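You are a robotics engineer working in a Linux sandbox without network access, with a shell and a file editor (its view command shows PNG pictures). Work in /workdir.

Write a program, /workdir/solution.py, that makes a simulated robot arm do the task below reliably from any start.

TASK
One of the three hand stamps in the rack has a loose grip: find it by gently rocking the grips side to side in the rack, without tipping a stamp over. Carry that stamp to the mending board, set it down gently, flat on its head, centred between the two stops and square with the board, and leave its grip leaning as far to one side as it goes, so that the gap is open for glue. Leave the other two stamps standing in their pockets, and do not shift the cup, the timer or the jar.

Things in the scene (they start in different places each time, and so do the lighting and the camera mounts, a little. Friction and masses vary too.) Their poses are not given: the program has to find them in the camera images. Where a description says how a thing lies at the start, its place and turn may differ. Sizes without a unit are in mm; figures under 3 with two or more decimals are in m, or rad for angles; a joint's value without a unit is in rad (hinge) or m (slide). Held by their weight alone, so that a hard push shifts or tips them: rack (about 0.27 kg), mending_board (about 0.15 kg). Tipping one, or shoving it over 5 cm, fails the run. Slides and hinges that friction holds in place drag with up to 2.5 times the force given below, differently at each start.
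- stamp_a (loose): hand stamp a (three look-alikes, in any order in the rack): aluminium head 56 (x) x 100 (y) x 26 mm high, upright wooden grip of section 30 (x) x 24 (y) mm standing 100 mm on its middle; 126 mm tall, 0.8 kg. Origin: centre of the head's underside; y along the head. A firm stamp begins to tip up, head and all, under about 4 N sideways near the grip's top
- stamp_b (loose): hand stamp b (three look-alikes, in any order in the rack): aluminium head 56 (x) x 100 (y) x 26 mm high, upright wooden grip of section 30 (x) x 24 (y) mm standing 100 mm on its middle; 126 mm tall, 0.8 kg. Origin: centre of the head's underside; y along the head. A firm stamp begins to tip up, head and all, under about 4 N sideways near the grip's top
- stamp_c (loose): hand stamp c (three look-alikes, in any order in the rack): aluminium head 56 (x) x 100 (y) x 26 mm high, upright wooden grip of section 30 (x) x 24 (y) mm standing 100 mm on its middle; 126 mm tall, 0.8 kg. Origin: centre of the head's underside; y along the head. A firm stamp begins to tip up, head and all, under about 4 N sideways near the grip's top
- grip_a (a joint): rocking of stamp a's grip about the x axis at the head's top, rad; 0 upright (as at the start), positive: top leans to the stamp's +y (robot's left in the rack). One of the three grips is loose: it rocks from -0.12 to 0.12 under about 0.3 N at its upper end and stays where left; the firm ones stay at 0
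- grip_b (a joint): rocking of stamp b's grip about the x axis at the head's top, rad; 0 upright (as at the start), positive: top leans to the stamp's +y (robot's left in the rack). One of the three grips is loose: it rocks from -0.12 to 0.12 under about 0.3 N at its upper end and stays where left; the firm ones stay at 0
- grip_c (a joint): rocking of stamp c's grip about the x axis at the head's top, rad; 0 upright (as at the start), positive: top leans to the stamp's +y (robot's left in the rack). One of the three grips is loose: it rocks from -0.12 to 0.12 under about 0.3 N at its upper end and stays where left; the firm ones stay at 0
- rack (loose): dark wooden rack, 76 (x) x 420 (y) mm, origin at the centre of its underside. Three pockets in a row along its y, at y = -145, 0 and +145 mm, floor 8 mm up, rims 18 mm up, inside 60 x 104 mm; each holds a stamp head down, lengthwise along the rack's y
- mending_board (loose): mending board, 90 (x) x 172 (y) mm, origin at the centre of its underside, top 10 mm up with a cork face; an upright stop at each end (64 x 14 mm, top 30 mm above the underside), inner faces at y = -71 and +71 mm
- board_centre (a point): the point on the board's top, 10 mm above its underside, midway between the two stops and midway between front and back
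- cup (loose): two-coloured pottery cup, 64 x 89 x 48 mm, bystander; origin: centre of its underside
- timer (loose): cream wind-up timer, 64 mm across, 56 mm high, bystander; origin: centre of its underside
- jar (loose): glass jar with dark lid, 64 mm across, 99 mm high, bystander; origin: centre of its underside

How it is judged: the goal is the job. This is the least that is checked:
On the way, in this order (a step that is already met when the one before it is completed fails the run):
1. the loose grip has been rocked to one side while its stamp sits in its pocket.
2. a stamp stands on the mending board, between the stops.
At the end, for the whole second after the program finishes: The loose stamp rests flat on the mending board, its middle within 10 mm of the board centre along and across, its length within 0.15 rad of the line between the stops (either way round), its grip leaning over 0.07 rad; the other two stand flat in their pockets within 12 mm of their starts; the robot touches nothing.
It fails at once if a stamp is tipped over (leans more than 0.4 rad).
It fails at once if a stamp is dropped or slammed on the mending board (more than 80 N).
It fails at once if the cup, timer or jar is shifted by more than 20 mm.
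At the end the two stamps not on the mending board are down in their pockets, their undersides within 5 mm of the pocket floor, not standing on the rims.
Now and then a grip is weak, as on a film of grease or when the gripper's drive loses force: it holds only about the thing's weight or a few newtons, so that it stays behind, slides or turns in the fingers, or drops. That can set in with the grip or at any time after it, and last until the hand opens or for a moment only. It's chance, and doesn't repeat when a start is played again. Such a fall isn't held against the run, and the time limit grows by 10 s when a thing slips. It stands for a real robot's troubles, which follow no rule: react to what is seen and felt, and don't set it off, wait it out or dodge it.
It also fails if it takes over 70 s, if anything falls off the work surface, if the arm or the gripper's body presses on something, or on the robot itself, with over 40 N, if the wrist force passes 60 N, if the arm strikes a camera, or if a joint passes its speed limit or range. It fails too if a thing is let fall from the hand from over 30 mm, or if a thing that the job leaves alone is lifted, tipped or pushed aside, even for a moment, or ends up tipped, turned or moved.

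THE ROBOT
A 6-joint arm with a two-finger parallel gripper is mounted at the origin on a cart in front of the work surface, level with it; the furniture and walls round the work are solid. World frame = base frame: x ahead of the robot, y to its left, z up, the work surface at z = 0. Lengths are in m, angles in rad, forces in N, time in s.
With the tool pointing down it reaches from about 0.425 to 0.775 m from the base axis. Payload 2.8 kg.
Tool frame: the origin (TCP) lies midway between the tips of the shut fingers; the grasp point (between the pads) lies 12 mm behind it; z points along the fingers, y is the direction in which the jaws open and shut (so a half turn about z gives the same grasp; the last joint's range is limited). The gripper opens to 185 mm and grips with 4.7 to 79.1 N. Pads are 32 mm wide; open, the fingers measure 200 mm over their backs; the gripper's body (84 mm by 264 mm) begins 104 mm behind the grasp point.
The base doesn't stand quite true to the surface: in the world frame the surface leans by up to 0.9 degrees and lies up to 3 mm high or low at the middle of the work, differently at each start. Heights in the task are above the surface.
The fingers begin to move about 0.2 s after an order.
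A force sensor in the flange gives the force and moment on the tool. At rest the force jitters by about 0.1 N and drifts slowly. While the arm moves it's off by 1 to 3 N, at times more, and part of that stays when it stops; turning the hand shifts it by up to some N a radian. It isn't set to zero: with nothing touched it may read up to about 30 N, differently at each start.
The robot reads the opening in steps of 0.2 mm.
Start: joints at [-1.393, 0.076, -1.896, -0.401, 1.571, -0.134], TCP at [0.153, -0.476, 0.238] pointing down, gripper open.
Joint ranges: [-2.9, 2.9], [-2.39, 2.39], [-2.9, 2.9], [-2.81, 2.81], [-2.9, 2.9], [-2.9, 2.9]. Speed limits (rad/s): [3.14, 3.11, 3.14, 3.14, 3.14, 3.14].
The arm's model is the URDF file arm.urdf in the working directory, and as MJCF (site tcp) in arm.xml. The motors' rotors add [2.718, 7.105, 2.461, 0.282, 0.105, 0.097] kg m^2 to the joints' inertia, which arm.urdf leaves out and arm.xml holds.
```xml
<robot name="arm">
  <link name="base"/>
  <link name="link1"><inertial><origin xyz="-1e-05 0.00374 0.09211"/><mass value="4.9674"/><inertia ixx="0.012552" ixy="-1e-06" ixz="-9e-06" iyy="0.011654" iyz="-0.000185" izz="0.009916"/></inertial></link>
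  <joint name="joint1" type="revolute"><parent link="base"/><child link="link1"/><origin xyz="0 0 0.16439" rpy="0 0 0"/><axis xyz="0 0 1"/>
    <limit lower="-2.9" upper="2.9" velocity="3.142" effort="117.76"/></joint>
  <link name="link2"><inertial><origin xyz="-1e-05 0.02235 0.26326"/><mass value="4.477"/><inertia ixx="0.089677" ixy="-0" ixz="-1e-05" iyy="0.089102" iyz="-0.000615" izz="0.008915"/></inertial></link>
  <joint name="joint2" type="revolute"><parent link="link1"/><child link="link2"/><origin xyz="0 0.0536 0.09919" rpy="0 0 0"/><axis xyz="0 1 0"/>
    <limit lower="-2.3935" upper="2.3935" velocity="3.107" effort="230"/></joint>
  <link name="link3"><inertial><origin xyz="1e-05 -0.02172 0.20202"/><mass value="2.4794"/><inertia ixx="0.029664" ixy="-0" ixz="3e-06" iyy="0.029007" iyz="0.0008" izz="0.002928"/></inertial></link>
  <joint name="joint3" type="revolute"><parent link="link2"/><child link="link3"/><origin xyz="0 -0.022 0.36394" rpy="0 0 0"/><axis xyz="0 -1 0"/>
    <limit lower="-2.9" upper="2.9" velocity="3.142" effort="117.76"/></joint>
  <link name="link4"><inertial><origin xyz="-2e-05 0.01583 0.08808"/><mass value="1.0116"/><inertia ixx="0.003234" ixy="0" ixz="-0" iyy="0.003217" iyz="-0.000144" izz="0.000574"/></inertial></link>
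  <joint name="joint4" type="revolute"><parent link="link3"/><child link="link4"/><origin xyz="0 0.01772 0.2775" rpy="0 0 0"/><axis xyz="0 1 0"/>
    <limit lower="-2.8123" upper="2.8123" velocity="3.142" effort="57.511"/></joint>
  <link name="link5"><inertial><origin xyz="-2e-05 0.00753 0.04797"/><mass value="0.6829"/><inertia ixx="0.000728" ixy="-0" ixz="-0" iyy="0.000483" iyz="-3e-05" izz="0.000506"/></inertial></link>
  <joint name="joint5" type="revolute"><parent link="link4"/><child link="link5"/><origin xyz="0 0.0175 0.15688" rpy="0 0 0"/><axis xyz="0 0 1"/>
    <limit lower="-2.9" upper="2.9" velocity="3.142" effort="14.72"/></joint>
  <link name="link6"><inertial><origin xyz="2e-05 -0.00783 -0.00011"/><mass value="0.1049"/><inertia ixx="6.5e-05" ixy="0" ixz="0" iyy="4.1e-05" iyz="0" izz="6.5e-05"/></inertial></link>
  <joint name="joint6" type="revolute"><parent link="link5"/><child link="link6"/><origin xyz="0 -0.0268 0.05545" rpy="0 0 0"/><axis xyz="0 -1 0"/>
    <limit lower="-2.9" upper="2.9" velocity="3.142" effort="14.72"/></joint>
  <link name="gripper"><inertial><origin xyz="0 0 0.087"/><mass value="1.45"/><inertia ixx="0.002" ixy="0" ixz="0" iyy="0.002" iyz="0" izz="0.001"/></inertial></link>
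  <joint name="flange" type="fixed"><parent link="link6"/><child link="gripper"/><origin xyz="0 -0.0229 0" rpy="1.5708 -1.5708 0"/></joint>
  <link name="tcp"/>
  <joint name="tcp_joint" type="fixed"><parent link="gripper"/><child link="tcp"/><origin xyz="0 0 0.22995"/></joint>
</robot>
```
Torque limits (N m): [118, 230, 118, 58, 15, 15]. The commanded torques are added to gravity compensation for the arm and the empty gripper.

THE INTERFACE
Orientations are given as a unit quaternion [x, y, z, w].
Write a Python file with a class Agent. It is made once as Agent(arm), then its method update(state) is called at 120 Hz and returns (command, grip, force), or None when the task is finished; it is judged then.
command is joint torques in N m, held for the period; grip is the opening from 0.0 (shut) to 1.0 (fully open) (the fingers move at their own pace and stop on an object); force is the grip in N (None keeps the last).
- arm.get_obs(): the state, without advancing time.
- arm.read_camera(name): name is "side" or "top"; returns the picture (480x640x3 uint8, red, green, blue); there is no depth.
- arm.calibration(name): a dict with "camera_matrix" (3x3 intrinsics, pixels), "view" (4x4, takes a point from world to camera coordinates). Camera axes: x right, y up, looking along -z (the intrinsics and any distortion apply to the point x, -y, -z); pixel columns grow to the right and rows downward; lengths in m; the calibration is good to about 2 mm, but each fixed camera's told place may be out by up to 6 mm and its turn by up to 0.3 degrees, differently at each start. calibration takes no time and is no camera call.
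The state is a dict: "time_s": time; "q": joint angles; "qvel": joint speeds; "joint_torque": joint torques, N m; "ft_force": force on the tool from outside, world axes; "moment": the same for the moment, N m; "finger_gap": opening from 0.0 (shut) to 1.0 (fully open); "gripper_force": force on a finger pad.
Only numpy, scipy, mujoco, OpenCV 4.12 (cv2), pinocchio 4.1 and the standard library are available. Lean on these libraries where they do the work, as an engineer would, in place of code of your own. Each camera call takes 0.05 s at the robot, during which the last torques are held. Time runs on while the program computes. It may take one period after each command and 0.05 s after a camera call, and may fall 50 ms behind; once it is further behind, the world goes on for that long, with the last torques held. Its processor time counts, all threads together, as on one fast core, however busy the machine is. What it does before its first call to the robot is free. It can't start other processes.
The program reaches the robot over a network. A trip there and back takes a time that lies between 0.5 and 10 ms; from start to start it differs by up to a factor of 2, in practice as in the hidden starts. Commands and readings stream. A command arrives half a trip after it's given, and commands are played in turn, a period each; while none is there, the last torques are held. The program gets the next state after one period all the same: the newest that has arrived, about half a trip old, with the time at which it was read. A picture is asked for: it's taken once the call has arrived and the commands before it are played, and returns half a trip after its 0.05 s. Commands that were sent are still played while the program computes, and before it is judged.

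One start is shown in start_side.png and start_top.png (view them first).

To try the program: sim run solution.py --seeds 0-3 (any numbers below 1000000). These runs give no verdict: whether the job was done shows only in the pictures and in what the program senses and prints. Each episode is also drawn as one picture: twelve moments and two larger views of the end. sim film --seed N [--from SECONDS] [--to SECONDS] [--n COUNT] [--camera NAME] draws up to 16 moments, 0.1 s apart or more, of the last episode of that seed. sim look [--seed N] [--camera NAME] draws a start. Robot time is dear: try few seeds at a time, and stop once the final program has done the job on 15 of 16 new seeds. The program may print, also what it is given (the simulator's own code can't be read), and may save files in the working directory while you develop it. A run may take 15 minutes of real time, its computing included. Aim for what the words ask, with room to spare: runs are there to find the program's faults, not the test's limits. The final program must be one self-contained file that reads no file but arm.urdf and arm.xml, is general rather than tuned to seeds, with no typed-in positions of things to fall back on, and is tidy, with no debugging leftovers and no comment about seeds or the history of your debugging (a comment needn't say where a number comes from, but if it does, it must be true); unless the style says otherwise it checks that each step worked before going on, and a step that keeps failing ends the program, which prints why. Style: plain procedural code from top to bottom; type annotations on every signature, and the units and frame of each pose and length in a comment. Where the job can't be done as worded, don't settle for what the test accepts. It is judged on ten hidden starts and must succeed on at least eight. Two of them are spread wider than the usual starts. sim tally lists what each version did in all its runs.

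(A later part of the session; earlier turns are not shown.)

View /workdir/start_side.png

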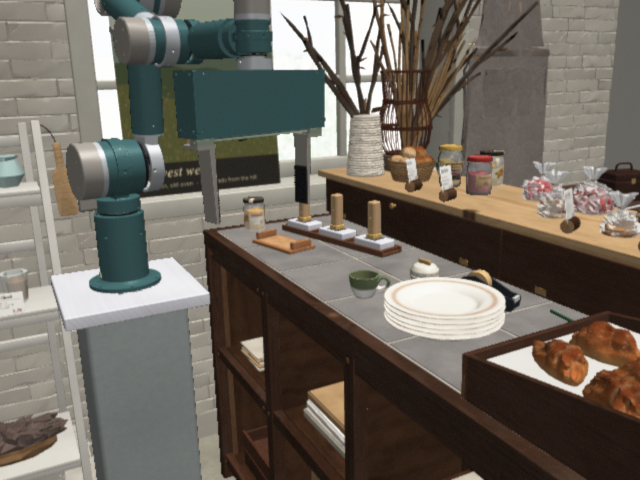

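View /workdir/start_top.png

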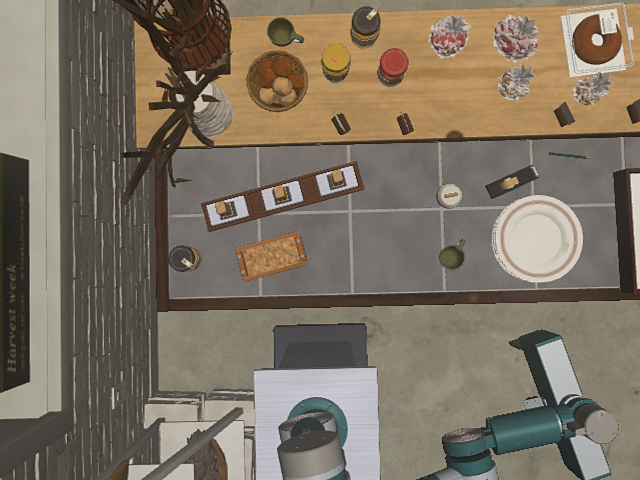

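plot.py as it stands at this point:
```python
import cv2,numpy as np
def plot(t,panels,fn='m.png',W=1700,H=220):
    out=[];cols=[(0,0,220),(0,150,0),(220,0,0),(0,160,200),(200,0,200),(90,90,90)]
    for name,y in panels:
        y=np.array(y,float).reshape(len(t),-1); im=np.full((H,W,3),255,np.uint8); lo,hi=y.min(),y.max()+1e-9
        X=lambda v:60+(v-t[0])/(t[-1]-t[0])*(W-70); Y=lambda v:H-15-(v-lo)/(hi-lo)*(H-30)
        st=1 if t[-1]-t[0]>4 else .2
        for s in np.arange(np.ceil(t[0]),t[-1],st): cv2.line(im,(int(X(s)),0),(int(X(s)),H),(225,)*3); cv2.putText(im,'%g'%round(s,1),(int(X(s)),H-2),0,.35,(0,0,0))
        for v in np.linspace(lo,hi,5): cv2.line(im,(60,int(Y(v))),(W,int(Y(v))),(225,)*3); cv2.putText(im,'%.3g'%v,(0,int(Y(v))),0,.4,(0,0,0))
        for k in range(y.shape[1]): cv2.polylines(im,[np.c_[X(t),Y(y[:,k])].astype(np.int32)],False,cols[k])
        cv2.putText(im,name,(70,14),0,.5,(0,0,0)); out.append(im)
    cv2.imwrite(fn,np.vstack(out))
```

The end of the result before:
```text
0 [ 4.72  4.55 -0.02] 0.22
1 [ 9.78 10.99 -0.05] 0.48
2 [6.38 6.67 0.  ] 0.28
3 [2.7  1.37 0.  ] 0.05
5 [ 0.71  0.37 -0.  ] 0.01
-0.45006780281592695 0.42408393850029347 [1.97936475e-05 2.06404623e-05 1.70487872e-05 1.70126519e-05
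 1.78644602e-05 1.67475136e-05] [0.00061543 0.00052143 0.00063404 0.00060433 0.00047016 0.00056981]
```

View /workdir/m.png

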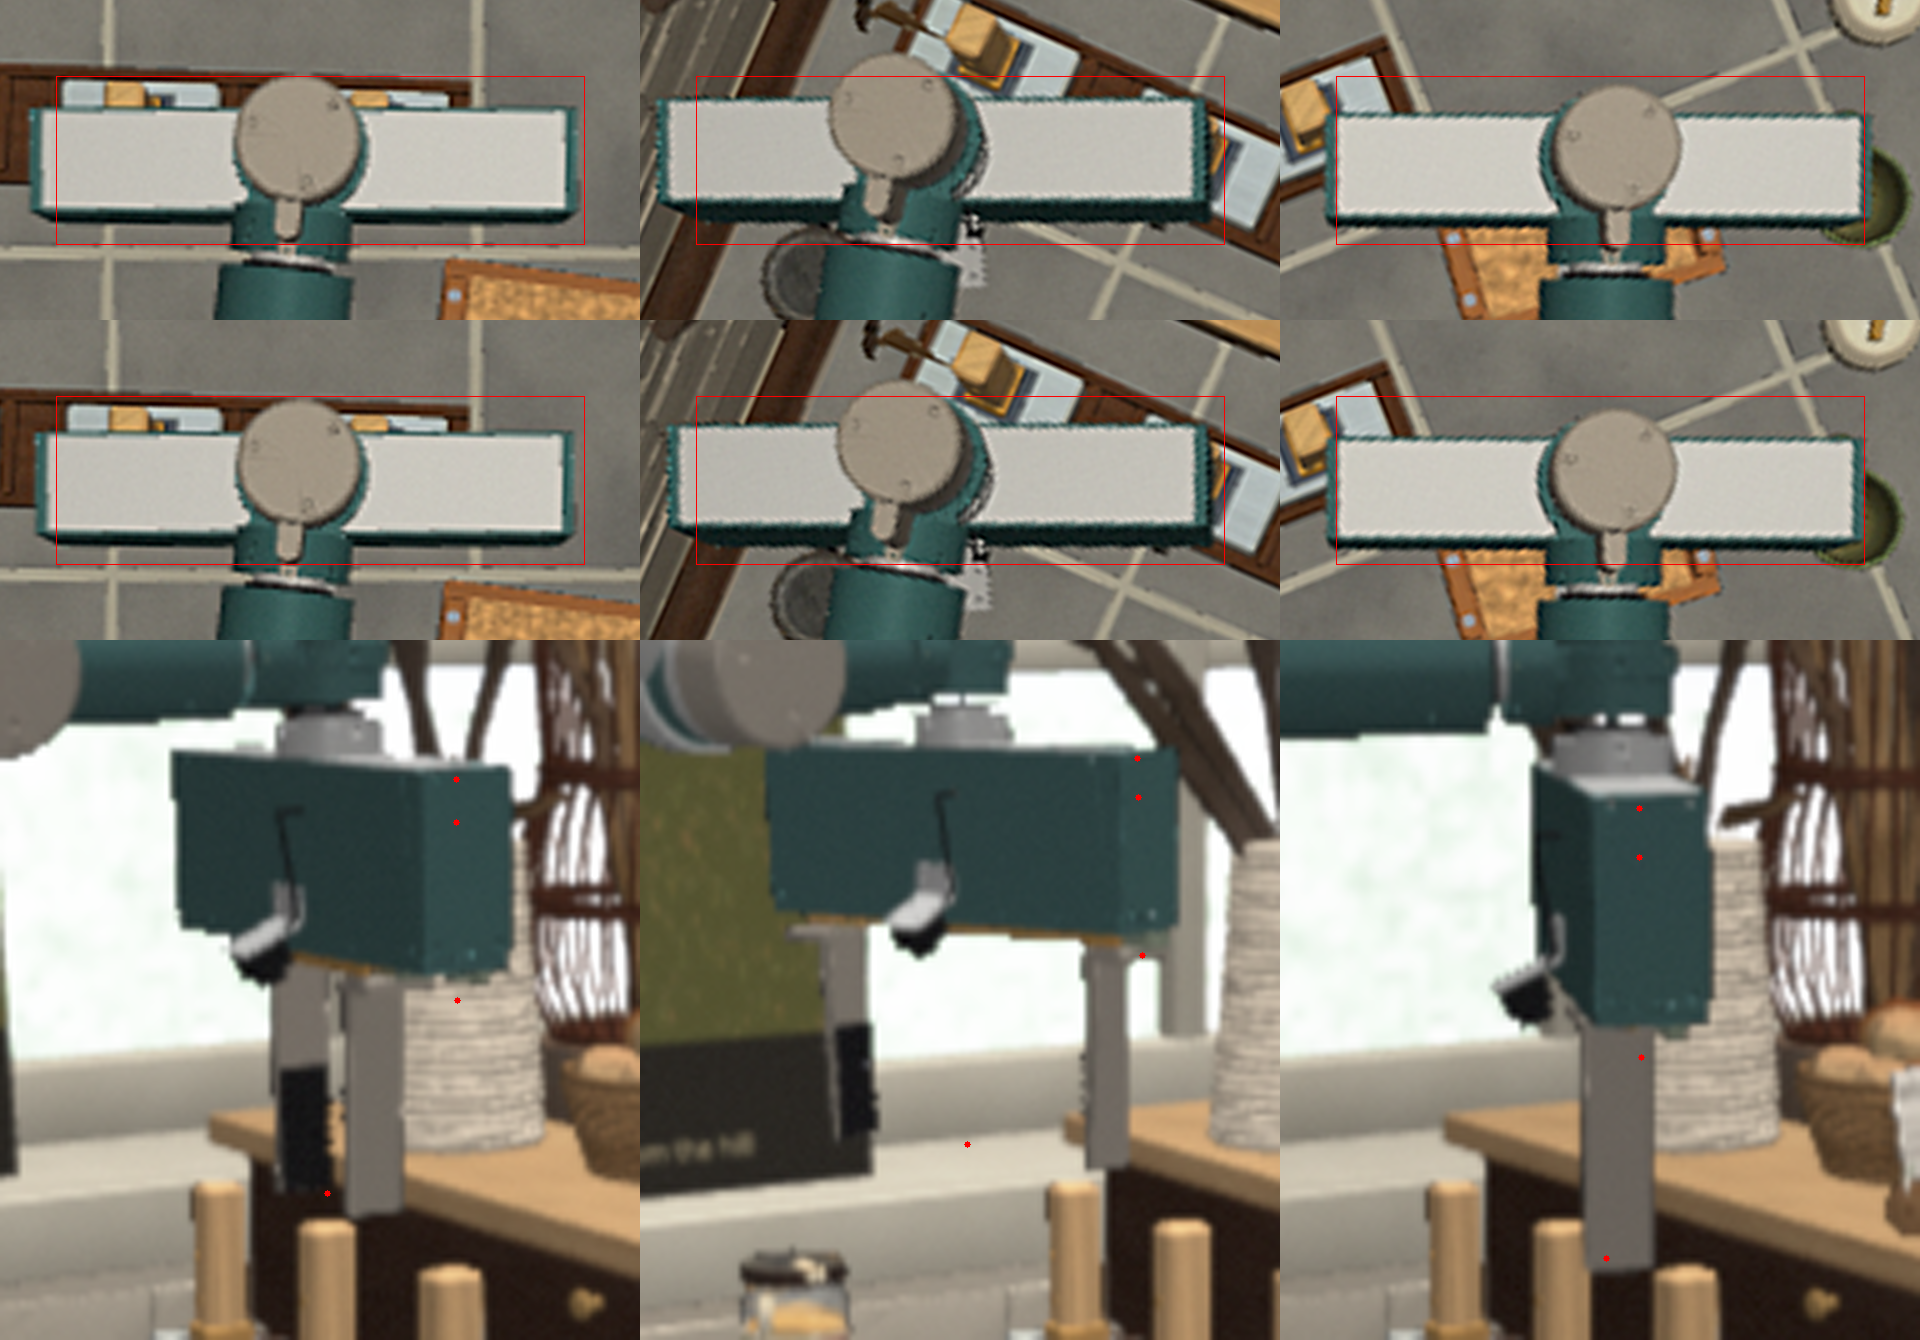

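```bash
cd /workdir; cat > solution.py <<'E'
"""Find the stamp with the loose grip, stand it on the mending board and lean its grip.

Units are m, rad, N and s. A "pose" is [x, y, z, yaw] of the downward-pointing TCP and a
"spot" is [x, y, yaw] of a thing; both are in the world frame unless a comment says otherwise.
At yaw 0 the jaws, and the long side of a thing, lie along world y. Sizes are (across, along).
Each step is a generator that yields one command per control period; do_job is the story.
"""
from dataclasses import dataclass, field
from typing import Any, Callable, Generator, Optional

import cv2
import mujoco
import numpy as np
import pinocchio as pin

Array = np.ndarray
Size = tuple[float, float]
Command = tuple[Array, float, float]
Steps = Generator[Command, None, Any]

# The things: sizes in m in their own frames, heights in m above the work surface.
RACK_SIZE = (0.076, 0.420)
BOARD_SIZE = (0.090, 0.172)
HEAD_SIZE = (0.056, 0.100)
POCKET_OFFSETS = (-0.145, 0.0, 0.145)
POCKET_FLOOR = 0.008
RACK_RIM = 0.018
BOARD_TOP = 0.010
HEAD_HEIGHT = 0.026                  # m above the stamp's underside; the grip's hinge is here
GRIP_THICKNESS = 0.024               # m along the stamp's y
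GRIP_PLAY = 0.12                     # rad to either side
STAMP_MASS = 0.8                     # kg
STAMP_WEIGHT = 9.81 * STAMP_MASS     # N

# The robot: lengths in m in the tool frame.
PERIOD = 1 / 120                     # s
FULL_OPENING = 0.185
SENSOR_TO_TCP = 0.230
PLATE_SIZE = (0.049, 0.255)          # the pale plate on top of the hand, measured in pictures
PLATE_TO_TCP = 0.222
HAND_MASS_LEVER = 1.45 * 0.087       # kg m below the force sensor
TORQUE_LIMITS = np.array([118.0, 230.0, 118.0, 58.0, 15.0, 15.0])    # N m
DRY_FRICTION = np.array([4.5, 9.0, 6.0, 2.5, 0.6, 0.7])              # N m, adapted in motion
VISCOUS_FRICTION = np.array([4.5, 10.0, 6.0, 1.3, 0.4, 0.4])         # N m s / rad
BANDWIDTH = 22.0                     # rad/s

# The plan: lengths in m, world frame.
WORK_CENTRE = np.array([0.53, 0.0, 0.0])          # spot round which the pictures are searched
WORK_REACH = (0.19, 0.40)                         # half extents of that search in x and y
ASIDE_POSE = np.array([0.33, -0.42, 0.22, -0.6])  # the arm hides none of the work from here
TRAVEL_HEIGHT = 0.170                # TCP height that clears the grips
ROCK_LEVER = 0.080                   # fingertips above the hinge when pushing a grip
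HOLD_LEVER = 0.028                   # fingertips above the hinge when holding a grip
ROCK_OPENING = 0.042
WIDE_OPENING = 0.066                 # clears a grip that leans either way
CARRY_HEIGHT = 0.045                 # stamp's underside; clears the rack's rims and the stops
HIGH_CARRY_HEIGHT = 0.150            # stamp's underside; clears the other grips
PUSH_FORCE = 1.7                     # N: more than a loose grip drags, less than tips a stamp
PUSH_SPEED = 0.006                   # m/s
HOLD_FORCE = 50.0                    # N
PLACE_TOLERANCE = 0.005              # along and across the board
SQUARE_TOLERANCE = 0.07              # rad
ATTEMPTS = 4


class StepFailed(Exception):
    """A step did not work and the job cannot go on."""


@dataclass
class Robot:
    """The link to the arm, its newest readings and the servo's memory."""
    arm: Any
    model: mujoco.MjModel
    data: mujoco.MjData
    state: dict = field(default_factory=dict)
    wrenches: list = field(default_factory=list)                 # [N, N m] in world axes
    pose: Array = field(default_factory=lambda: np.zeros(4))     # commanded pose
    q: Array = field(default_factory=lambda: np.zeros(6))        # commanded angles, rad
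    qvel: Array = field(default_factory=lambda: np.zeros(6))     # commanded speeds, rad/s
    friction: Array = field(default_factory=DRY_FRICTION.copy)   # N m
    opening: float = ROCK_OPENING                                # commanded, m
    load: float = 0.0                                            # weight in the hand, N


@dataclass
class Picture:
    """A picture from the top camera."""
    colour: Array        # red, green, blue as multiples of the bare work surface's
    projection: Array    # 3x4, world point in m to pixel


# ---------------------------------------------------------------- geometry

def rotation(yaw: float) -> Array:
    """The 2x2 matrix of a turn by yaw (rad)."""
    return np.array([[np.cos(yaw), -np.sin(yaw)], [np.sin(yaw), np.cos(yaw)]])


def shifted(spot: Array, across: float, along: float) -> Array:
    """The spot moved by across and along (m) in its own frame."""
    return np.append(spot[:2] + rotation(spot[2]) @ [across, along], spot[2])


def relative(spot: Array, frame: Array) -> Array:
    """The spot as [across m, along m, yaw rad] in the frame of another spot."""
    return np.append(rotation(-frame[2]) @ (spot[:2] - frame[:2]), spot[2] - frame[2])


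def above(spot: Array, height: float) -> Array:
    """The pose over a spot with the TCP at a height (m, world z)."""
    return np.array([spot[0], spot[1], height, spot[2]])


def under(pose: Array) -> Array:
    """The spot under a pose."""
    return pose[[0, 1, 3]]


# ---------------------------------------------------------------- seeing

def rectify(image: Array, projection: Array, spot: Array, height: float,
            shape: tuple[int, int], cell: float) -> Array:
    """The level plane at a height (m, world z) round a spot, in cells of the given size (m).

    Rows run along the spot's x and columns along its y.
    """
    axes = rotation(spot[2]) * cell
    corner = spot[:2] - axes @ (np.array(shape) - 1) / 2
    to_world = np.vstack([np.column_stack([axes[:, ::-1], corner]), [0, 0, height], [0, 0, 1]])
    return cv2.warpPerspective(image, projection @ to_world, shape[::-1],
                               flags=cv2.INTER_LINEAR | cv2.WARP_INVERSE_MAP)


def take_picture(arm: Any, camera_error: Array) -> Picture:
    """Read the top camera; camera_error is [x, y] (m, world), seen minus true position."""
    calibration = arm.calibration("top")
    projection = (np.array(calibration["camera_matrix"]) @ np.diag([1.0, -1.0, -1.0])
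                  @ np.array(calibration["view"])[:3])
    projection[:, 3] += projection[:, :2] @ camera_error
    colour = arm.read_camera("top").astype(np.float32)
    surface = rectify(colour, projection, WORK_CENTRE, 0.0, (34, 70), 0.01)
    return Picture(colour / np.median(surface, axis=(0, 1)), projection)


def warmth(picture: Picture) -> Array:
    """Per pixel, 0 for grey up to 1 for the brown or orange of wood and cork."""
    red, blue = picture.colour[..., 0], picture.colour[..., 2]
    return np.clip((red - blue) / (red + blue + 0.05) / 0.3, 0, 1)


def box(size: Size, margin: float, cell: float, grow: float = 0.0) -> Array:
    """A picture of a rectangle, grown on each side, with a margin round it (all in m)."""
    covers = []
    for length in size:
        count = round((length + 2 * margin) / cell)
        distance = np.abs(np.arange(count) - (count - 1) / 2)
        covers.append(np.clip((length / 2 + grow) / cell - distance + 0.5, 0, 1))
    return np.outer(*covers).astype(np.float32)


def match(image: Array, projection: Array, template: Array, cell: float, height: float,
          guess: Array, reach: Size, turns: Array, method: int) -> tuple[Array, float]:
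    """The spot and score of a template's best fit at a height (m, world z).

    It is sought within reach (m, in the guess's frame) and at the given turns (rad) from guess.
    """
    slack = np.round(np.array(reach) / cell).astype(int)
    shape = tuple(int(n) for n in template.shape + 2 * slack)
    best_spot, best_score = guess, -np.inf
    for turn in turns:
        frame = guess + [0, 0, turn]
        patch = rectify(image, projection, frame, height, shape, cell)
        _, score, _, peak = cv2.minMaxLoc(cv2.matchTemplate(patch, template, method))
        if score > best_score:
            best_spot, best_score = shifted(frame, *((peak[::-1] - slack) * cell)), score
    return best_spot, best_score


def fit_outline(image: Array, projection: Array, size: Size, height: float, guess: Array,
                reach: float, turn: float) -> tuple[Array, float]:
    """The spot and mean edge contrast of a bright rectangle at a height (m, world z).

    It is sought within reach (m) and turn (rad) of guess.
    """
    cell, band = 0.001, 0.004    # m
    inner = box(size, band, cell) - box(size, band, cell, -band)
    outer = 1 - box(size, band, cell)
    template = inner / inner.sum() - outer / outer.sum()
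    return match(image, projection, template, cell, height, guess, (reach, reach),
                 np.arange(-turn, turn + 0.001, 0.01), cv2.TM_CCORR)


def search_work_area(image: Array, projection: Array, template: Array, cell: float,
                     height: float, name: str) -> Array:
    """The rough spot of a template (cell in m) anywhere in the work, at a height (m, world z)."""
    best_spot, best_score = WORK_CENTRE, 0.0
    side = int(np.hypot(*template.shape))
    slack = np.round(np.array(WORK_REACH) / cell).astype(int)
    area = rectify(image, projection, WORK_CENTRE, height,
                   tuple(int(n) for n in side + 2 * slack), cell)
    template = template - template.mean()
    template /= np.sum(template ** 2)
    middle = (np.array(template.shape[::-1]) - 1) / 2
    for yaw in np.arange(-1.2, 1.21, 0.06):
        warp = cv2.getRotationMatrix2D(tuple(middle), np.degrees(yaw), 1.0)
        warp[:, 2] += (side - 1) / 2 - middle
        turned = cv2.warpAffine(template, warp, (side, side))
        _, score, _, peak = cv2.minMaxLoc(cv2.matchTemplate(area, turned, cv2.TM_CCORR))
        if score > best_score:
            best_spot, best_score = WORK_CENTRE + [*((peak[::-1] - slack) * cell), yaw], score
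    if best_score < 0.45:
        raise StepFailed(f"the {name} is not to be seen")
    return best_spot


def find_head(picture: Picture, guess: Array, floor: float, reach: float, turn: float) -> Array:
    """The spot of a stamp standing on floor (m, world z), within reach (m) and turn of guess."""
    spot, contrast = fit_outline(picture.colour[..., 2].copy(), picture.projection, HEAD_SIZE,
                                 floor + HEAD_HEIGHT, guess, reach, turn)
    if contrast < 0.12:
        raise StepFailed("a stamp is not to be seen where it should stand")
    return spot


def find_stamps(picture: Picture) -> list[Array]:
    """The spots of the three stamps in the rack, from the robot's right to its left."""
    cell, margin = 0.005, 0.015    # m
    template = box(RACK_SIZE, margin, cell)
    across, along = [(np.arange(n) - (n - 1) / 2) * cell for n in template.shape]
    for offset in POCKET_OFFSETS:
        template[np.ix_(abs(across) < HEAD_SIZE[0] / 2, abs(along - offset) < HEAD_SIZE[1] / 2)] = 0
    dark_wood = warmth(picture) * (picture.colour[..., 1] < 0.65)
    rack = search_work_area(dark_wood, picture.projection, template, cell, RACK_RIM, "rack")
    heads = [find_head(picture, shifted(rack, 0.0, offset), POCKET_FLOOR, 0.014, 0.03)
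             for offset in POCKET_OFFSETS]
    row = heads[2][:2] - heads[0][:2]
    if abs(np.linalg.norm(row) - np.ptp(POCKET_OFFSETS)) > 0.012:
        raise StepFailed("the stamps seen do not match the rack's pockets")
    return [np.append(head[:2], np.arctan2(-row[0], row[1])) for head in heads]


def find_board(picture: Picture, guess: Optional[Array] = None) -> Array:
    """The spot of the mending board, near guess if there is one."""
    warm = warmth(picture)
    if guess is None:
        cell, margin = 0.005, 0.015    # m
        light_wood = warm * (picture.colour[..., 1] > 0.65)
        guess = search_work_area(light_wood, picture.projection, box(BOARD_SIZE, margin, cell),
                                 cell, BOARD_TOP, "mending board")
    spot, contrast = fit_outline(warm, picture.projection, BOARD_SIZE, BOARD_TOP, guess, 0.02, 0.1)
    if contrast < 0.3:
        raise StepFailed("the mending board's outline is not to be seen")
    return spot


def find_camera_error(picture: Picture, hand: Array) -> Array:
    """Seen minus true [x, y] (m, world) of the plate on the hand, which is at the pose given."""
    spot, contrast = fit_outline(picture.colour[..., 0].copy(), picture.projection, PLATE_SIZE,
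                                 hand[2] + PLATE_TO_TCP, under(hand), 0.022, 0.0)
    if contrast < 0.15:
        raise StepFailed("the hand is not to be seen from above")
    return spot[:2] - hand[:2]


# ---------------------------------------------------------------- planning the carry

def clearance_map(picture: Picture, rack: Array, board: Array, others: list[Array],
                  shape: tuple[int, int], cell: float) -> Array:
    """Distance (m) to whatever a low stamp could hit, in cells (m) round WORK_CENTRE."""
    colour = rectify(picture.colour, picture.projection, WORK_CENTRE, RACK_RIM, shape, cell)
    grey = colour.mean(axis=2)
    blocked = (grey < 0.72) | (grey > 1.3) | (np.ptp(colour, axis=2) > 0.22 * grey)
    blocked = blocked.astype(np.uint8)

    def paint(spot: Array, size: Size, grow: float, value: int) -> None:
        half = np.array(size) / 2 + grow    # m
        corners = [shifted(spot, *(half * s))[:2] for s in ((1, 1), (1, -1), (-1, -1), (-1, 1))]
        cells = (corners - WORK_CENTRE[:2]) / cell + (np.array(shape) - 1) / 2
        cv2.fillConvexPoly(blocked, np.round(cells[:, ::-1]).astype(np.int32), value)

    paint(rack, RACK_SIZE, 0.005, 0)
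    paint(board, BOARD_SIZE, 0.005, 0)
    blocked = cv2.morphologyEx(blocked, cv2.MORPH_OPEN, np.ones((5, 5), np.uint8))  # tile joints
    for other in others:
        paint(other, HEAD_SIZE, 0.0, 1)
    return cv2.distanceTransform(1 - blocked, cv2.DIST_L2, 5) * cell


def plan_carry(picture: Picture, rack: Array, others: list[Array], stamp: Array,
               board: Array) -> tuple[list[Array], float]:
    """The spots to pass from stamp to board, and the height (m, world z) for its underside.

    The stamp goes low, so that it cannot fall far: straight, or out of the row and along it.
    Only if every such way is blocked does it go over the top.
    """
    shape, cell, wanted = (150, 260), 0.004, 0.022    # cells, m, m of clearance
    clearance = clearance_map(picture, rack, board, others, shape, cell)
    footprint = np.mgrid[-0.5:0.5:5j, -0.5:0.5:7j].reshape(2, -1).T * HEAD_SIZE
    start, end = relative(stamp, rack)[1], relative(board, rack)[1]    # m along the rack
    routes = [[board]]
    for out in (-0.07, -0.085, -0.105, 0.07, 0.085):                   # m across the rack
        routes.append([shifted(rack, out, start), board])
        for share in (0.6, 0.8, 1.0):
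            along = start + share * (end - start)
            routes.append([shifted(rack, out, start), shifted(rack, out, along), board])
    best_plan, best_cost = ([board], HIGH_CARRY_HEIGHT), np.inf
    for route in routes:
        corners = np.array([stamp] + route)
        spots = np.linspace(corners[:-1], corners[1:], 20).reshape(-1, 3)
        points = spots[:, None, :2] + np.einsum("ijs,pj->spi", rotation(spots[:, 2]), footprint)
        cells = np.round((points - WORK_CENTRE[:2]) / cell + (np.array(shape) - 1) / 2)
        rows, columns = np.clip(cells, 0, np.array(shape) - 1).astype(int).T
        gap = clearance[rows, columns].min()
        length = np.linalg.norm(np.diff(corners[:, :2], axis=0), axis=1).sum()
        cost = length + 0.03 * len(route) + 30 * max(0.0, wanted - gap)
        if gap > 0.007 and cost < best_cost:
            best_plan, best_cost = (route, CARRY_HEIGHT), cost
    return best_plan


# ---------------------------------------------------------------- moving and feeling

def kinematics(robot: Robot, q: Array) -> tuple[Array, Array, Array]:
    """The TCP's position (m), rotation matrix and 6x6 Jacobian in the world at angles q (rad)."""
    robot.data.qpos[:] = q
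    mujoco.mj_kinematics(robot.model, robot.data)
    mujoco.mj_comPos(robot.model, robot.data)
    tcp = robot.data.site("tcp")
    jacobian = np.zeros((6, 6))
    mujoco.mj_jacSite(robot.model, robot.data, jacobian[:3], jacobian[3:], tcp.id)
    return tcp.xpos.copy(), tcp.xmat.reshape(3, 3).copy(), jacobian


def hand_pose(robot: Robot) -> Array:
    """The measured pose."""
    position, axes, _ = kinematics(robot, robot.state["q"])
    return np.append(position, np.arctan2(axes[1, 0], axes[0, 0]))


def wrench(robot: Robot, periods: int) -> Array:
    """Force (N) and moment (N m) at the sensor in world axes, averaged over the last periods."""
    return np.mean(robot.wrenches[-periods:], axis=0)


def servo(robot: Robot, pose: Array) -> Command:
    """One period of computed-torque control towards a pose close to the last one."""
    axes = pin.rpy.rpyToMatrix(np.pi, 0.0, pose[3])
    q = robot.q.copy()
    for _ in range(2):
        position, now, jacobian = kinematics(robot, q)
        q += np.linalg.solve(jacobian, np.append(pose[:3] - position, pin.log3(axes @ now.T)))
    qvel = (q - robot.q) / PERIOD
    qacc = np.clip((qvel - robot.qvel) / PERIOD, -8.0, 8.0)
    error = robot.q - robot.state["q"]
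    robot.pose, robot.q, robot.qvel = pose, q, qvel

    robot.data.qvel[:] = qvel
    robot.data.qacc[:] = (qacc + BANDWIDTH ** 2 * error
                          + 1.6 * BANDWIDTH * (qvel - robot.state["qvel"]))
    mujoco.mj_inverse(robot.model, robot.data)

    # A joint that lags has more dry friction than assumed; learning that is the integral action.
    sliding = np.tanh((qvel + 2.0 * error) / 0.003)
    robot.friction = np.clip(robot.friction + 400.0 * DRY_FRICTION * error * sliding * PERIOD,
                             0.3 * DRY_FRICTION, 2.0 * DRY_FRICTION)
    torque = (robot.data.qfrc_inverse + robot.friction * sliding + VISCOUS_FRICTION * qvel
              + jacobian[2] * robot.load)
    return np.clip(torque, -TORQUE_LIMITS, TORQUE_LIMITS), robot.opening / FULL_OPENING, HOLD_FORCE


def wait(robot: Robot, seconds: float) -> Steps:
    """Hold the pose."""
    for _ in range(round(seconds / PERIOD)):
        yield servo(robot, robot.pose)


def move(robot: Robot, goal: Array, acceleration: float = 1.2,
         alarm: Optional[Callable[[Array], bool]] = None) -> Steps:
    """Go straight to the pose goal with minimum jerk and the given peak acceleration (m/s^2).

    If alarm, given the hand's acceleration (m/s^2, world), goes off, brake and return False.
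    """
    start, way = robot.pose, goal - robot.pose
    distance = max(np.linalg.norm(way[:3]), 0.15 * abs(way[3]))    # m; a turn counts as an arc
    count = int(max(0.3, np.sqrt(5.77 * distance / acceleration)) / PERIOD)
    for u in np.arange(1, count + 1) / count:
        step = start + way * u ** 3 * (10 - 15 * u + 6 * u ** 2) - robot.pose
        yield servo(robot, robot.pose + step)
        if alarm and alarm(way[:3] * 60 * u * (1 - u) * (1 - 2 * u) / (count * PERIOD) ** 2):
            for share in np.linspace(0.9, 0.0, 10):
                yield servo(robot, robot.pose + share * step)
            return False
    return True


def set_fingers(robot: Robot, opening: float) -> Steps:
    """Order an opening (m), wait until the fingers stand still and return the opening reached."""
    robot.opening = opening
    yield from wait(robot, 0.3)
    for _ in range(15):
        before = robot.state["finger_gap"]
        yield from wait(robot, 0.1)
        if abs(robot.state["finger_gap"] - before) * FULL_OPENING < 0.0005:
            break
    return robot.state["finger_gap"] * FULL_OPENING


def travel(robot: Robot, goal: Array) -> Steps:
    """Raise the empty hand clear of the grips, then go to the pose goal."""
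    if robot.pose[2] < TRAVEL_HEIGHT - 0.001:
        yield from move(robot, above(under(robot.pose), TRAVEL_HEIGHT))
    yield from move(robot, goal)


def straddle(robot: Robot, height: float) -> Steps:
    """Lower the open fingers round the grip below them to a TCP height (m, world z)."""
    yield from wait(robot, 0.15)
    zero = wrench(robot, 12)

    def blocked(_: Array) -> bool:
        return wrench(robot, 3)[2] - zero[2] > 6.0

    if not (yield from move(robot, above(under(robot.pose), height), 0.4, blocked)):
        yield from move(robot, above(under(robot.pose), TRAVEL_HEIGHT))
        raise StepFailed("the fingers met something on their way down round a grip")


def push_grip(robot: Robot, stamp: Array, side: int, start: float) -> Steps:
    """Push the straddled grip gently to the stamp's +y (side 1) or -y (side -1) until it resists.

    Start is the nearest that the grip's middle can be and the result is where it ended up:
    both in m along the stamp's y, at the height of the fingertips.
    """
    slack = (robot.state["finger_gap"] * FULL_OPENING - GRIP_THICKNESS) / 2
    height = robot.pose[2]
    along = start + side * slack
    yield from move(robot, above(shifted(stamp, 0.0, along), height), 0.4)
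    yield from wait(robot, 0.25)
    zero = wrench(robot, 18)
    across = rotation(stamp[2])[:, 0]
    force, speed = 0.0, 0.0
    while force < PUSH_FORCE:
        if side * along > slack + GRIP_PLAY * ROCK_LEVER + 0.012:
            raise StepFailed("the finger felt no grip where one was seen")
        speed = min(speed + 0.06 * PERIOD, PUSH_SPEED * np.interp(force, [1.0, 1.4], [1.0, 0.3]))
        along += side * speed * PERIOD
        yield servo(robot, above(shifted(stamp, 0.0, along), height))
        # The moment at the wrist shows a push on the fingertips with less noise than the force.
        force = -side * (wrench(robot, 2) - zero)[3:5] @ across / SENSOR_TO_TCP
    reached = relative(under(hand_pose(robot)), stamp)[1] - side * slack
    yield from move(robot, above(shifted(stamp, 0.0, along - side * 0.004), height))
    return reached


# ---------------------------------------------------------------- the steps of the job

def find_loose_stamp(robot: Robot, stamps: list[Array]) -> Steps:
    """Rock the grips in turn; return the loose one's index and its spot as felt."""
    for index, stamp in enumerate(stamps):
        yield from travel(robot, above(stamp, TRAVEL_HEIGHT))
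        yield from straddle(robot, POCKET_FLOOR + HEAD_HEIGHT + ROCK_LEVER)
        left = yield from push_grip(robot, stamp, 1, -0.006)
        right = yield from push_grip(robot, stamp, -1, left + 0.004)
        print(f"stamp {index + 1} from the right: {1000 * (left - right):.1f} mm of play")
        if left - right > GRIP_PLAY * ROCK_LEVER:
            return index, shifted(stamp, 0.0, (left + right) / 2)
    raise StepFailed("none of the three grips rocks")


def lower_until_supported(robot: Robot, empty: Array, lowest: float) -> Steps:
    """Creep down until the hand is relieved of the stamp; return whether it was.

    Empty is the wrench of the empty hand and lowest the TCP's limit (m, world z).
    """
    speed = 0.0
    while wrench(robot, 3)[2] < empty[2] - 1.0:
        if robot.pose[2] < lowest:
            return False
        speed = min(speed + 0.1 * PERIOD, 0.012)
        yield servo(robot, robot.pose - [0, 0, speed * PERIOD, 0])
    return True


def carry_stamp(robot: Robot, floor: float, route: list[Array], height: float) -> Steps:
    """Take the stamp under the hand along the route's spots and set it down; say if it got there.

    Its underside starts at floor and travels at height (both m, world z).
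    """
    hang = HEAD_HEIGHT + HOLD_LEVER    # m from the TCP down to the stamp's underside
    yield from straddle(robot, floor + hang)
    yield from wait(robot, 0.2)
    empty = wrench(robot, 18)
    gap = yield from set_fingers(robot, 0.0)
    robot.load = STAMP_WEIGHT
    yield from move(robot, above(under(robot.pose), height + hang), 0.25)
    yield from wait(robot, 0.2)
    loaded = wrench(robot, 12)
    print(gap, empty - loaded)
    held = empty[2] - loaded[2] > 0.6 * STAMP_WEIGHT
    for spot in route:
        held = held and (yield from move(robot, above(spot, height + hang), 0.3,
                                         lambda _: empty[2] - wrench(robot, 4)[2] < 3))
    if held:
        yield from move(robot, above(route[-1], BOARD_TOP + hang + 0.011), 0.25)
    yield from lower_until_supported(robot, empty, hang - 0.012)
    robot.load = 0.0
    yield from set_fingers(robot, WIDE_OPENING)
    return held


def do_job(robot: Robot) -> Steps:
    """The whole task."""
    robot.q, robot.pose = np.array(robot.state["q"]), hand_pose(robot)
    picture = take_picture(robot.arm, np.zeros(2))
    stamps, board = find_stamps(picture), find_board(picture)

    yield from travel(robot, above(stamps[0], TRAVEL_HEIGHT))
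    yield from wait(robot, 0.2)
    camera_error = find_camera_error(take_picture(robot.arm, np.zeros(2)), hand_pose(robot))
    print(camera_error)
    index, stamp = yield from find_loose_stamp(robot, [s - [*camera_error, 0] for s in stamps])
    camera_error = (stamps[index] - stamp)[:2]
    print(camera_error)
    others = stamps[:index] + stamps[index + 1:]
    route, height = plan_carry(picture, np.mean(stamps, axis=0), others, stamps[index], board)
    route = [spot - [*camera_error, 0] for spot in route]
    yield from set_fingers(robot, WIDE_OPENING)
    yield from move(robot, above(stamp, robot.pose[2]))
    held = yield from carry_stamp(robot, POCKET_FLOOR, route, height)
    stamp = under(hand_pose(robot))
    print(held, hand_pose(robot), route)
    if held:
        yield from move(robot, robot.pose + [0, 0, ROCK_LEVER - HOLD_LEVER, 0])
        print((yield from push_grip(robot, stamp, 1, -0.003)))
    yield from travel(robot, ASIDE_POSE)
    yield from wait(robot, 0.1)
    picture = take_picture(robot.arm, camera_error)
    print(relative(find_head(picture, stamp, BOARD_TOP, 0.02, 0.2), find_board(picture, route[-1])))


class Agent:
    """Feeds the robot's state to do_job and hands back its commands."""

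    def __init__(self, arm: Any) -> None:
        cv2.setNumThreads(1)
        model = mujoco.MjModel.from_xml_path("arm.xml")
        model.opt.gravity[:] = 0.0    # the robot compensates its own weight
        self.robot = Robot(arm, model, mujoco.MjData(model))
        self.steps = do_job(self.robot)

    def update(self, state: dict) -> Optional[Command]:
        self.robot.state = state
        self.robot.wrenches.append(np.append(state["ft_force"], state["moment"]))
        try:
            return next(self.steps, None)
        except StepFailed as reason:
            print(f"giving up: {reason}")
            return None
E
cat > tv.py <<'E'
import pickle,time,sys,glob,cv2,numpy as np, solution as S
cv2.setNumThreads(1)
class A:
    def __init__(s,im,c): s.im,s.c=im,c
    def calibration(s,n): return s.c
    def read_camera(s,n): return s.im
cal=pickle.load(open('data/s0.pkl','rb'))['top'][1]
lo,hi=map(int,sys.argv[1:3]);out=[]
sc=[];mm=cv2.minMaxLoc
fo=S.fit_outline
def f2(*a):
    r=fo(*a);sc.append(round(r[1],2));return r
S.fit_outline=f2
sw=S.search_work_area
def s2(*a):
    b=[]
    def m2(x): r=mm(x);b.append(r[1]);return r
    cv2.minMaxLoc=m2
    try: return sw(*a)
    finally: cv2.minMaxLoc=mm;sc.append('S%.2f'%max(b))
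S.search_work_area=s2
for i in range(lo,hi):
    im=cv2.imread(f'pics/look_{i}.png');sc.clear()
    t=time.process_time();p=S.take_picture(A(im[...,::-1].copy(),cal),np.zeros(2));st=S.find_stamps(p);b=S.find_board(p);t1=time.process_time()
    def px(x,z): u=p.projection@[x[0],x[1],z,1];return u[:2]/u[2]
    def rect(s,sz,z): cv2.polylines(im,[np.int32([px(S.shifted(s,a*sz[0]/2,c*sz[1]/2),z)*16 for a,c in((1,1),(1,-1),(-1,-1),(-1,1))])],True,(0,255,0),1,cv2.LINE_AA,4)
    rect(b,S.BOARD_SIZE,.01);hs=[]
    for k,s in enumerate(st):
        rect(s,S.HEAD_SIZE,.034);r,h=S.plan_carry(p,np.mean(st,0),st[:k]+st[k+1:],s,b);hs.append(h)
        cv2.polylines(im,[np.int32([px(x,.03) for x in [s]+r])],False,(255,0,0) if h<.1 else (0,0,255))
    print(i,round(t1-t,3),round((time.process_time()-t1)/3,3),sc,hs);out.append(im[120:320,140:520])
cv2.imwrite('m.png',np.vstack([np.hstack(out[i:i+5]) for i in range(0,len(out),5)]))
E
python3 tv.py 10 40
cat > ts.py <<'E'
import numpy as np,mujoco,solution as S
from plot import plot
pan=[]
for fs,dl in((.6,1),(1.05,2),(1.5,2),(.6,3)):
    m=mujoco.MjModel.from_xml_path('arm.xml');m.opt.gravity[:]=0;m.opt.timestep=1/960;m.dof_frictionloss[:]=S.DRY_FRICTION*fs;m.dof_damping[:]=S.VISCOUS_FRICTION*fs;m.opt.noslip_iterations=5
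    d=mujoco.MjData(m);d.qpos[:]=[-1.393,0.076,-1.896,-0.401,1.571,-0.134]
    a=S.Agent(None);r=a.robot
    def job():
        r.q,r.pose=np.array(r.state['q']),S.hand_pose(r)
        yield from S.move(r,np.array([.6,-.1,.17,.3]));yield from S.wait(r,.3)
        yield from S.move(r,r.pose-[0,0,.056,0],.4);yield from S.wait(r,.3)
        for sg in(1,-1):
            for i in range(200): yield S.servo(r,r.pose+sg*np.array([-.3,.95,0,0])*min(i/12,1)*.006/120)
            yield from S.move(r,r.pose-sg*np.array([-.3,.95,0,0])*.004);yield from S.wait(r,.3)
        yield from S.travel(r,np.array([.55,.04,.17,.3]));yield from S.wait(r,1.5)
    a.steps=job();Q=[np.zeros(6)]*dl;E=[]
    while 1:
        c=a.update(dict(q=d.qpos+np.random.randn(6)*2e-5,qvel=d.qvel+np.random.randn(6)*6e-4,ft_force=np.zeros(3),moment=np.zeros(3)))
        if c is None:break
        Q.append(c[0]);d.qfrc_applied[:]=Q.pop(0);mujoco.mj_step(m,d,8);E.append((S.kinematics(r,d.qpos)[0]-r.pose[:3])*1e3)
    pan.append((str((fs,dl)),E))
plot(np.arange(len(E))/120,pan,'m2.png')
E
python3 ts.py
```

View /workdir/m.png

View /workdir/m2.png

```text
10 0.08 0.007 ['S0.68', 0.98, 0.92, 0.95, 'S0.89', 0.7] [0.045, 0.045, 0.045]
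11 0.071 0.007 ['S0.68', 1.09, 1.05, 1.05, 'S0.88', 0.7] [0.045, 0.045, 0.045]
12 0.073 0.007 ['S0.65', 1.31, 1.36, 1.33, 'S0.88', 0.69] [0.045, 0.045, 0.045]
13 0.07 0.007 ['S0.72', 1.04, 1.04, 1.04, 'S0.88', 0.74] [0.045, 0.045, 0.045]
14 0.072 0.007 ['S0.66', 1.07, 1.04, 1.03, 'S0.87', 0.72] [0.045, 0.045, 0.045]
15 0.069 0.007 ['S0.68', 1.02, 1.01, 1.0, 'S0.85', 0.7] [0.045, 0.045, 0.045]
16 0.07 0.007 ['S0.72', 0.97, 0.97, 0.99, 'S0.88', 0.71] [0.045, 0.045, 0.045]
17 0.069 0.007 ['S0.68', 1.03, 1.02, 1.04, 'S0.83', 0.73] [0.045, 0.045, 0.045]
18 0.072 0.007 ['S0.67', 0.95, 0.95, 0.94, 'S0.90', 0.69] [0.045, 0.045, 0.045]
19 0.07 0.007 ['S0.74', 1.1, 1.07, 1.02, 'S0.85', 0.7] [0.045, 0.045, 0.045]
20 0.073 0.007 ['S0.69', 0.98, 1.07, 1.09, 'S0.93', 0.71] [0.045, 0.045, 0.045]
21 0.068 0.007 ['S0.70', 0.96, 0.93, 0.92, 'S0.86', 0.69] [0.045, 0.045, 0.045]
22 0.07 0.007 ['S0.68', 1.12, 1.13, 1.14, 'S0.89', 0.7] [0.045, 0.045, 0.045]
23 0.07 0.007 ['S0.72', 1.16, 1.14, 1.12, 'S0.90', 0.7] [0.045, 0.045, 0.045]
24 0.071 0.007 ['S0.72', 1.31, 1.34, 1.35, 'S0.83', 0.73] [0.045, 0.045, 0.045]
25 0.071 0.007 ['S0.67', 0.82, 0.91, 0.88, 'S0.86', 0.71] [0.045, 0.045, 0.045]
26 0.07 0.007 ['S0.70', 1.11, 1.15, 1.06, 'S0.85', 0.72] [0.045, 0.045, 0.045]
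27 0.07 0.007 ['S0.66', 0.94, 0.92, 0.9, 'S0.87', 0.67] [0.045, 0.045, 0.045]
28 0.07 0.007 ['S0.68', 1.26, 1.26, 1.21, 'S0.87', 0.72] [0.045, 0.045, 0.045]
29 0.07 0.007 ['S0.75', 1.09, 1.11, 1.1, 'S0.90', 0.73] [0.045, 0.045, 0.045]
30 0.07 0.007 ['S0.78', 0.96, 0.94, 0.97, 'S0.88', 0.7] [0.045, 0.045, 0.15]
31 0.07 0.007 ['S0.77', 1.04, 1.07, 1.1, 'S0.89', 0.7] [0.045, 0.045, 0.045]
32 0.07 0.007 ['S0.69', 1.32, 1.45, 1.39, 'S0.90', 0.73] [0.045, 0.045, 0.045]
33 0.072 0.007 ['S0.73', 1.1, 1.13, 1.14, 'S0.88', 0.73] [0.045, 0.045, 0.045]
34 0.072 0.007 ['S0.58', 1.15, 1.13, 1.12, 'S0.89', 0.75] [0.045, 0.045, 0.045]
35 0.074 0.007 ['S0.64', 0.99, 0.97, 1.0, 'S0.83', 0.73] [0.045, 0.045, 0.045]
36 0.072 0.007 ['S0.74', 1.06, 1.07, 1.08, 'S0.88', 0.73] [0.045, 0.045, 0.045]
37 0.071 0.007 ['S0.68', 1.28, 1.29, 1.26, 'S0.91', 0.72] [0.045, 0.045, 0.045]
38 0.072 0.007 ['S0.64', 1.04, 1.01, 1.01, 'S0.93', 0.76] [0.045, 0.045, 0.045]
39 0.069 0.007 ['S0.69', 1.24, 1.24, 1.2, 'S0.90', 0.74] [0.045, 0.045, 0.045]
```

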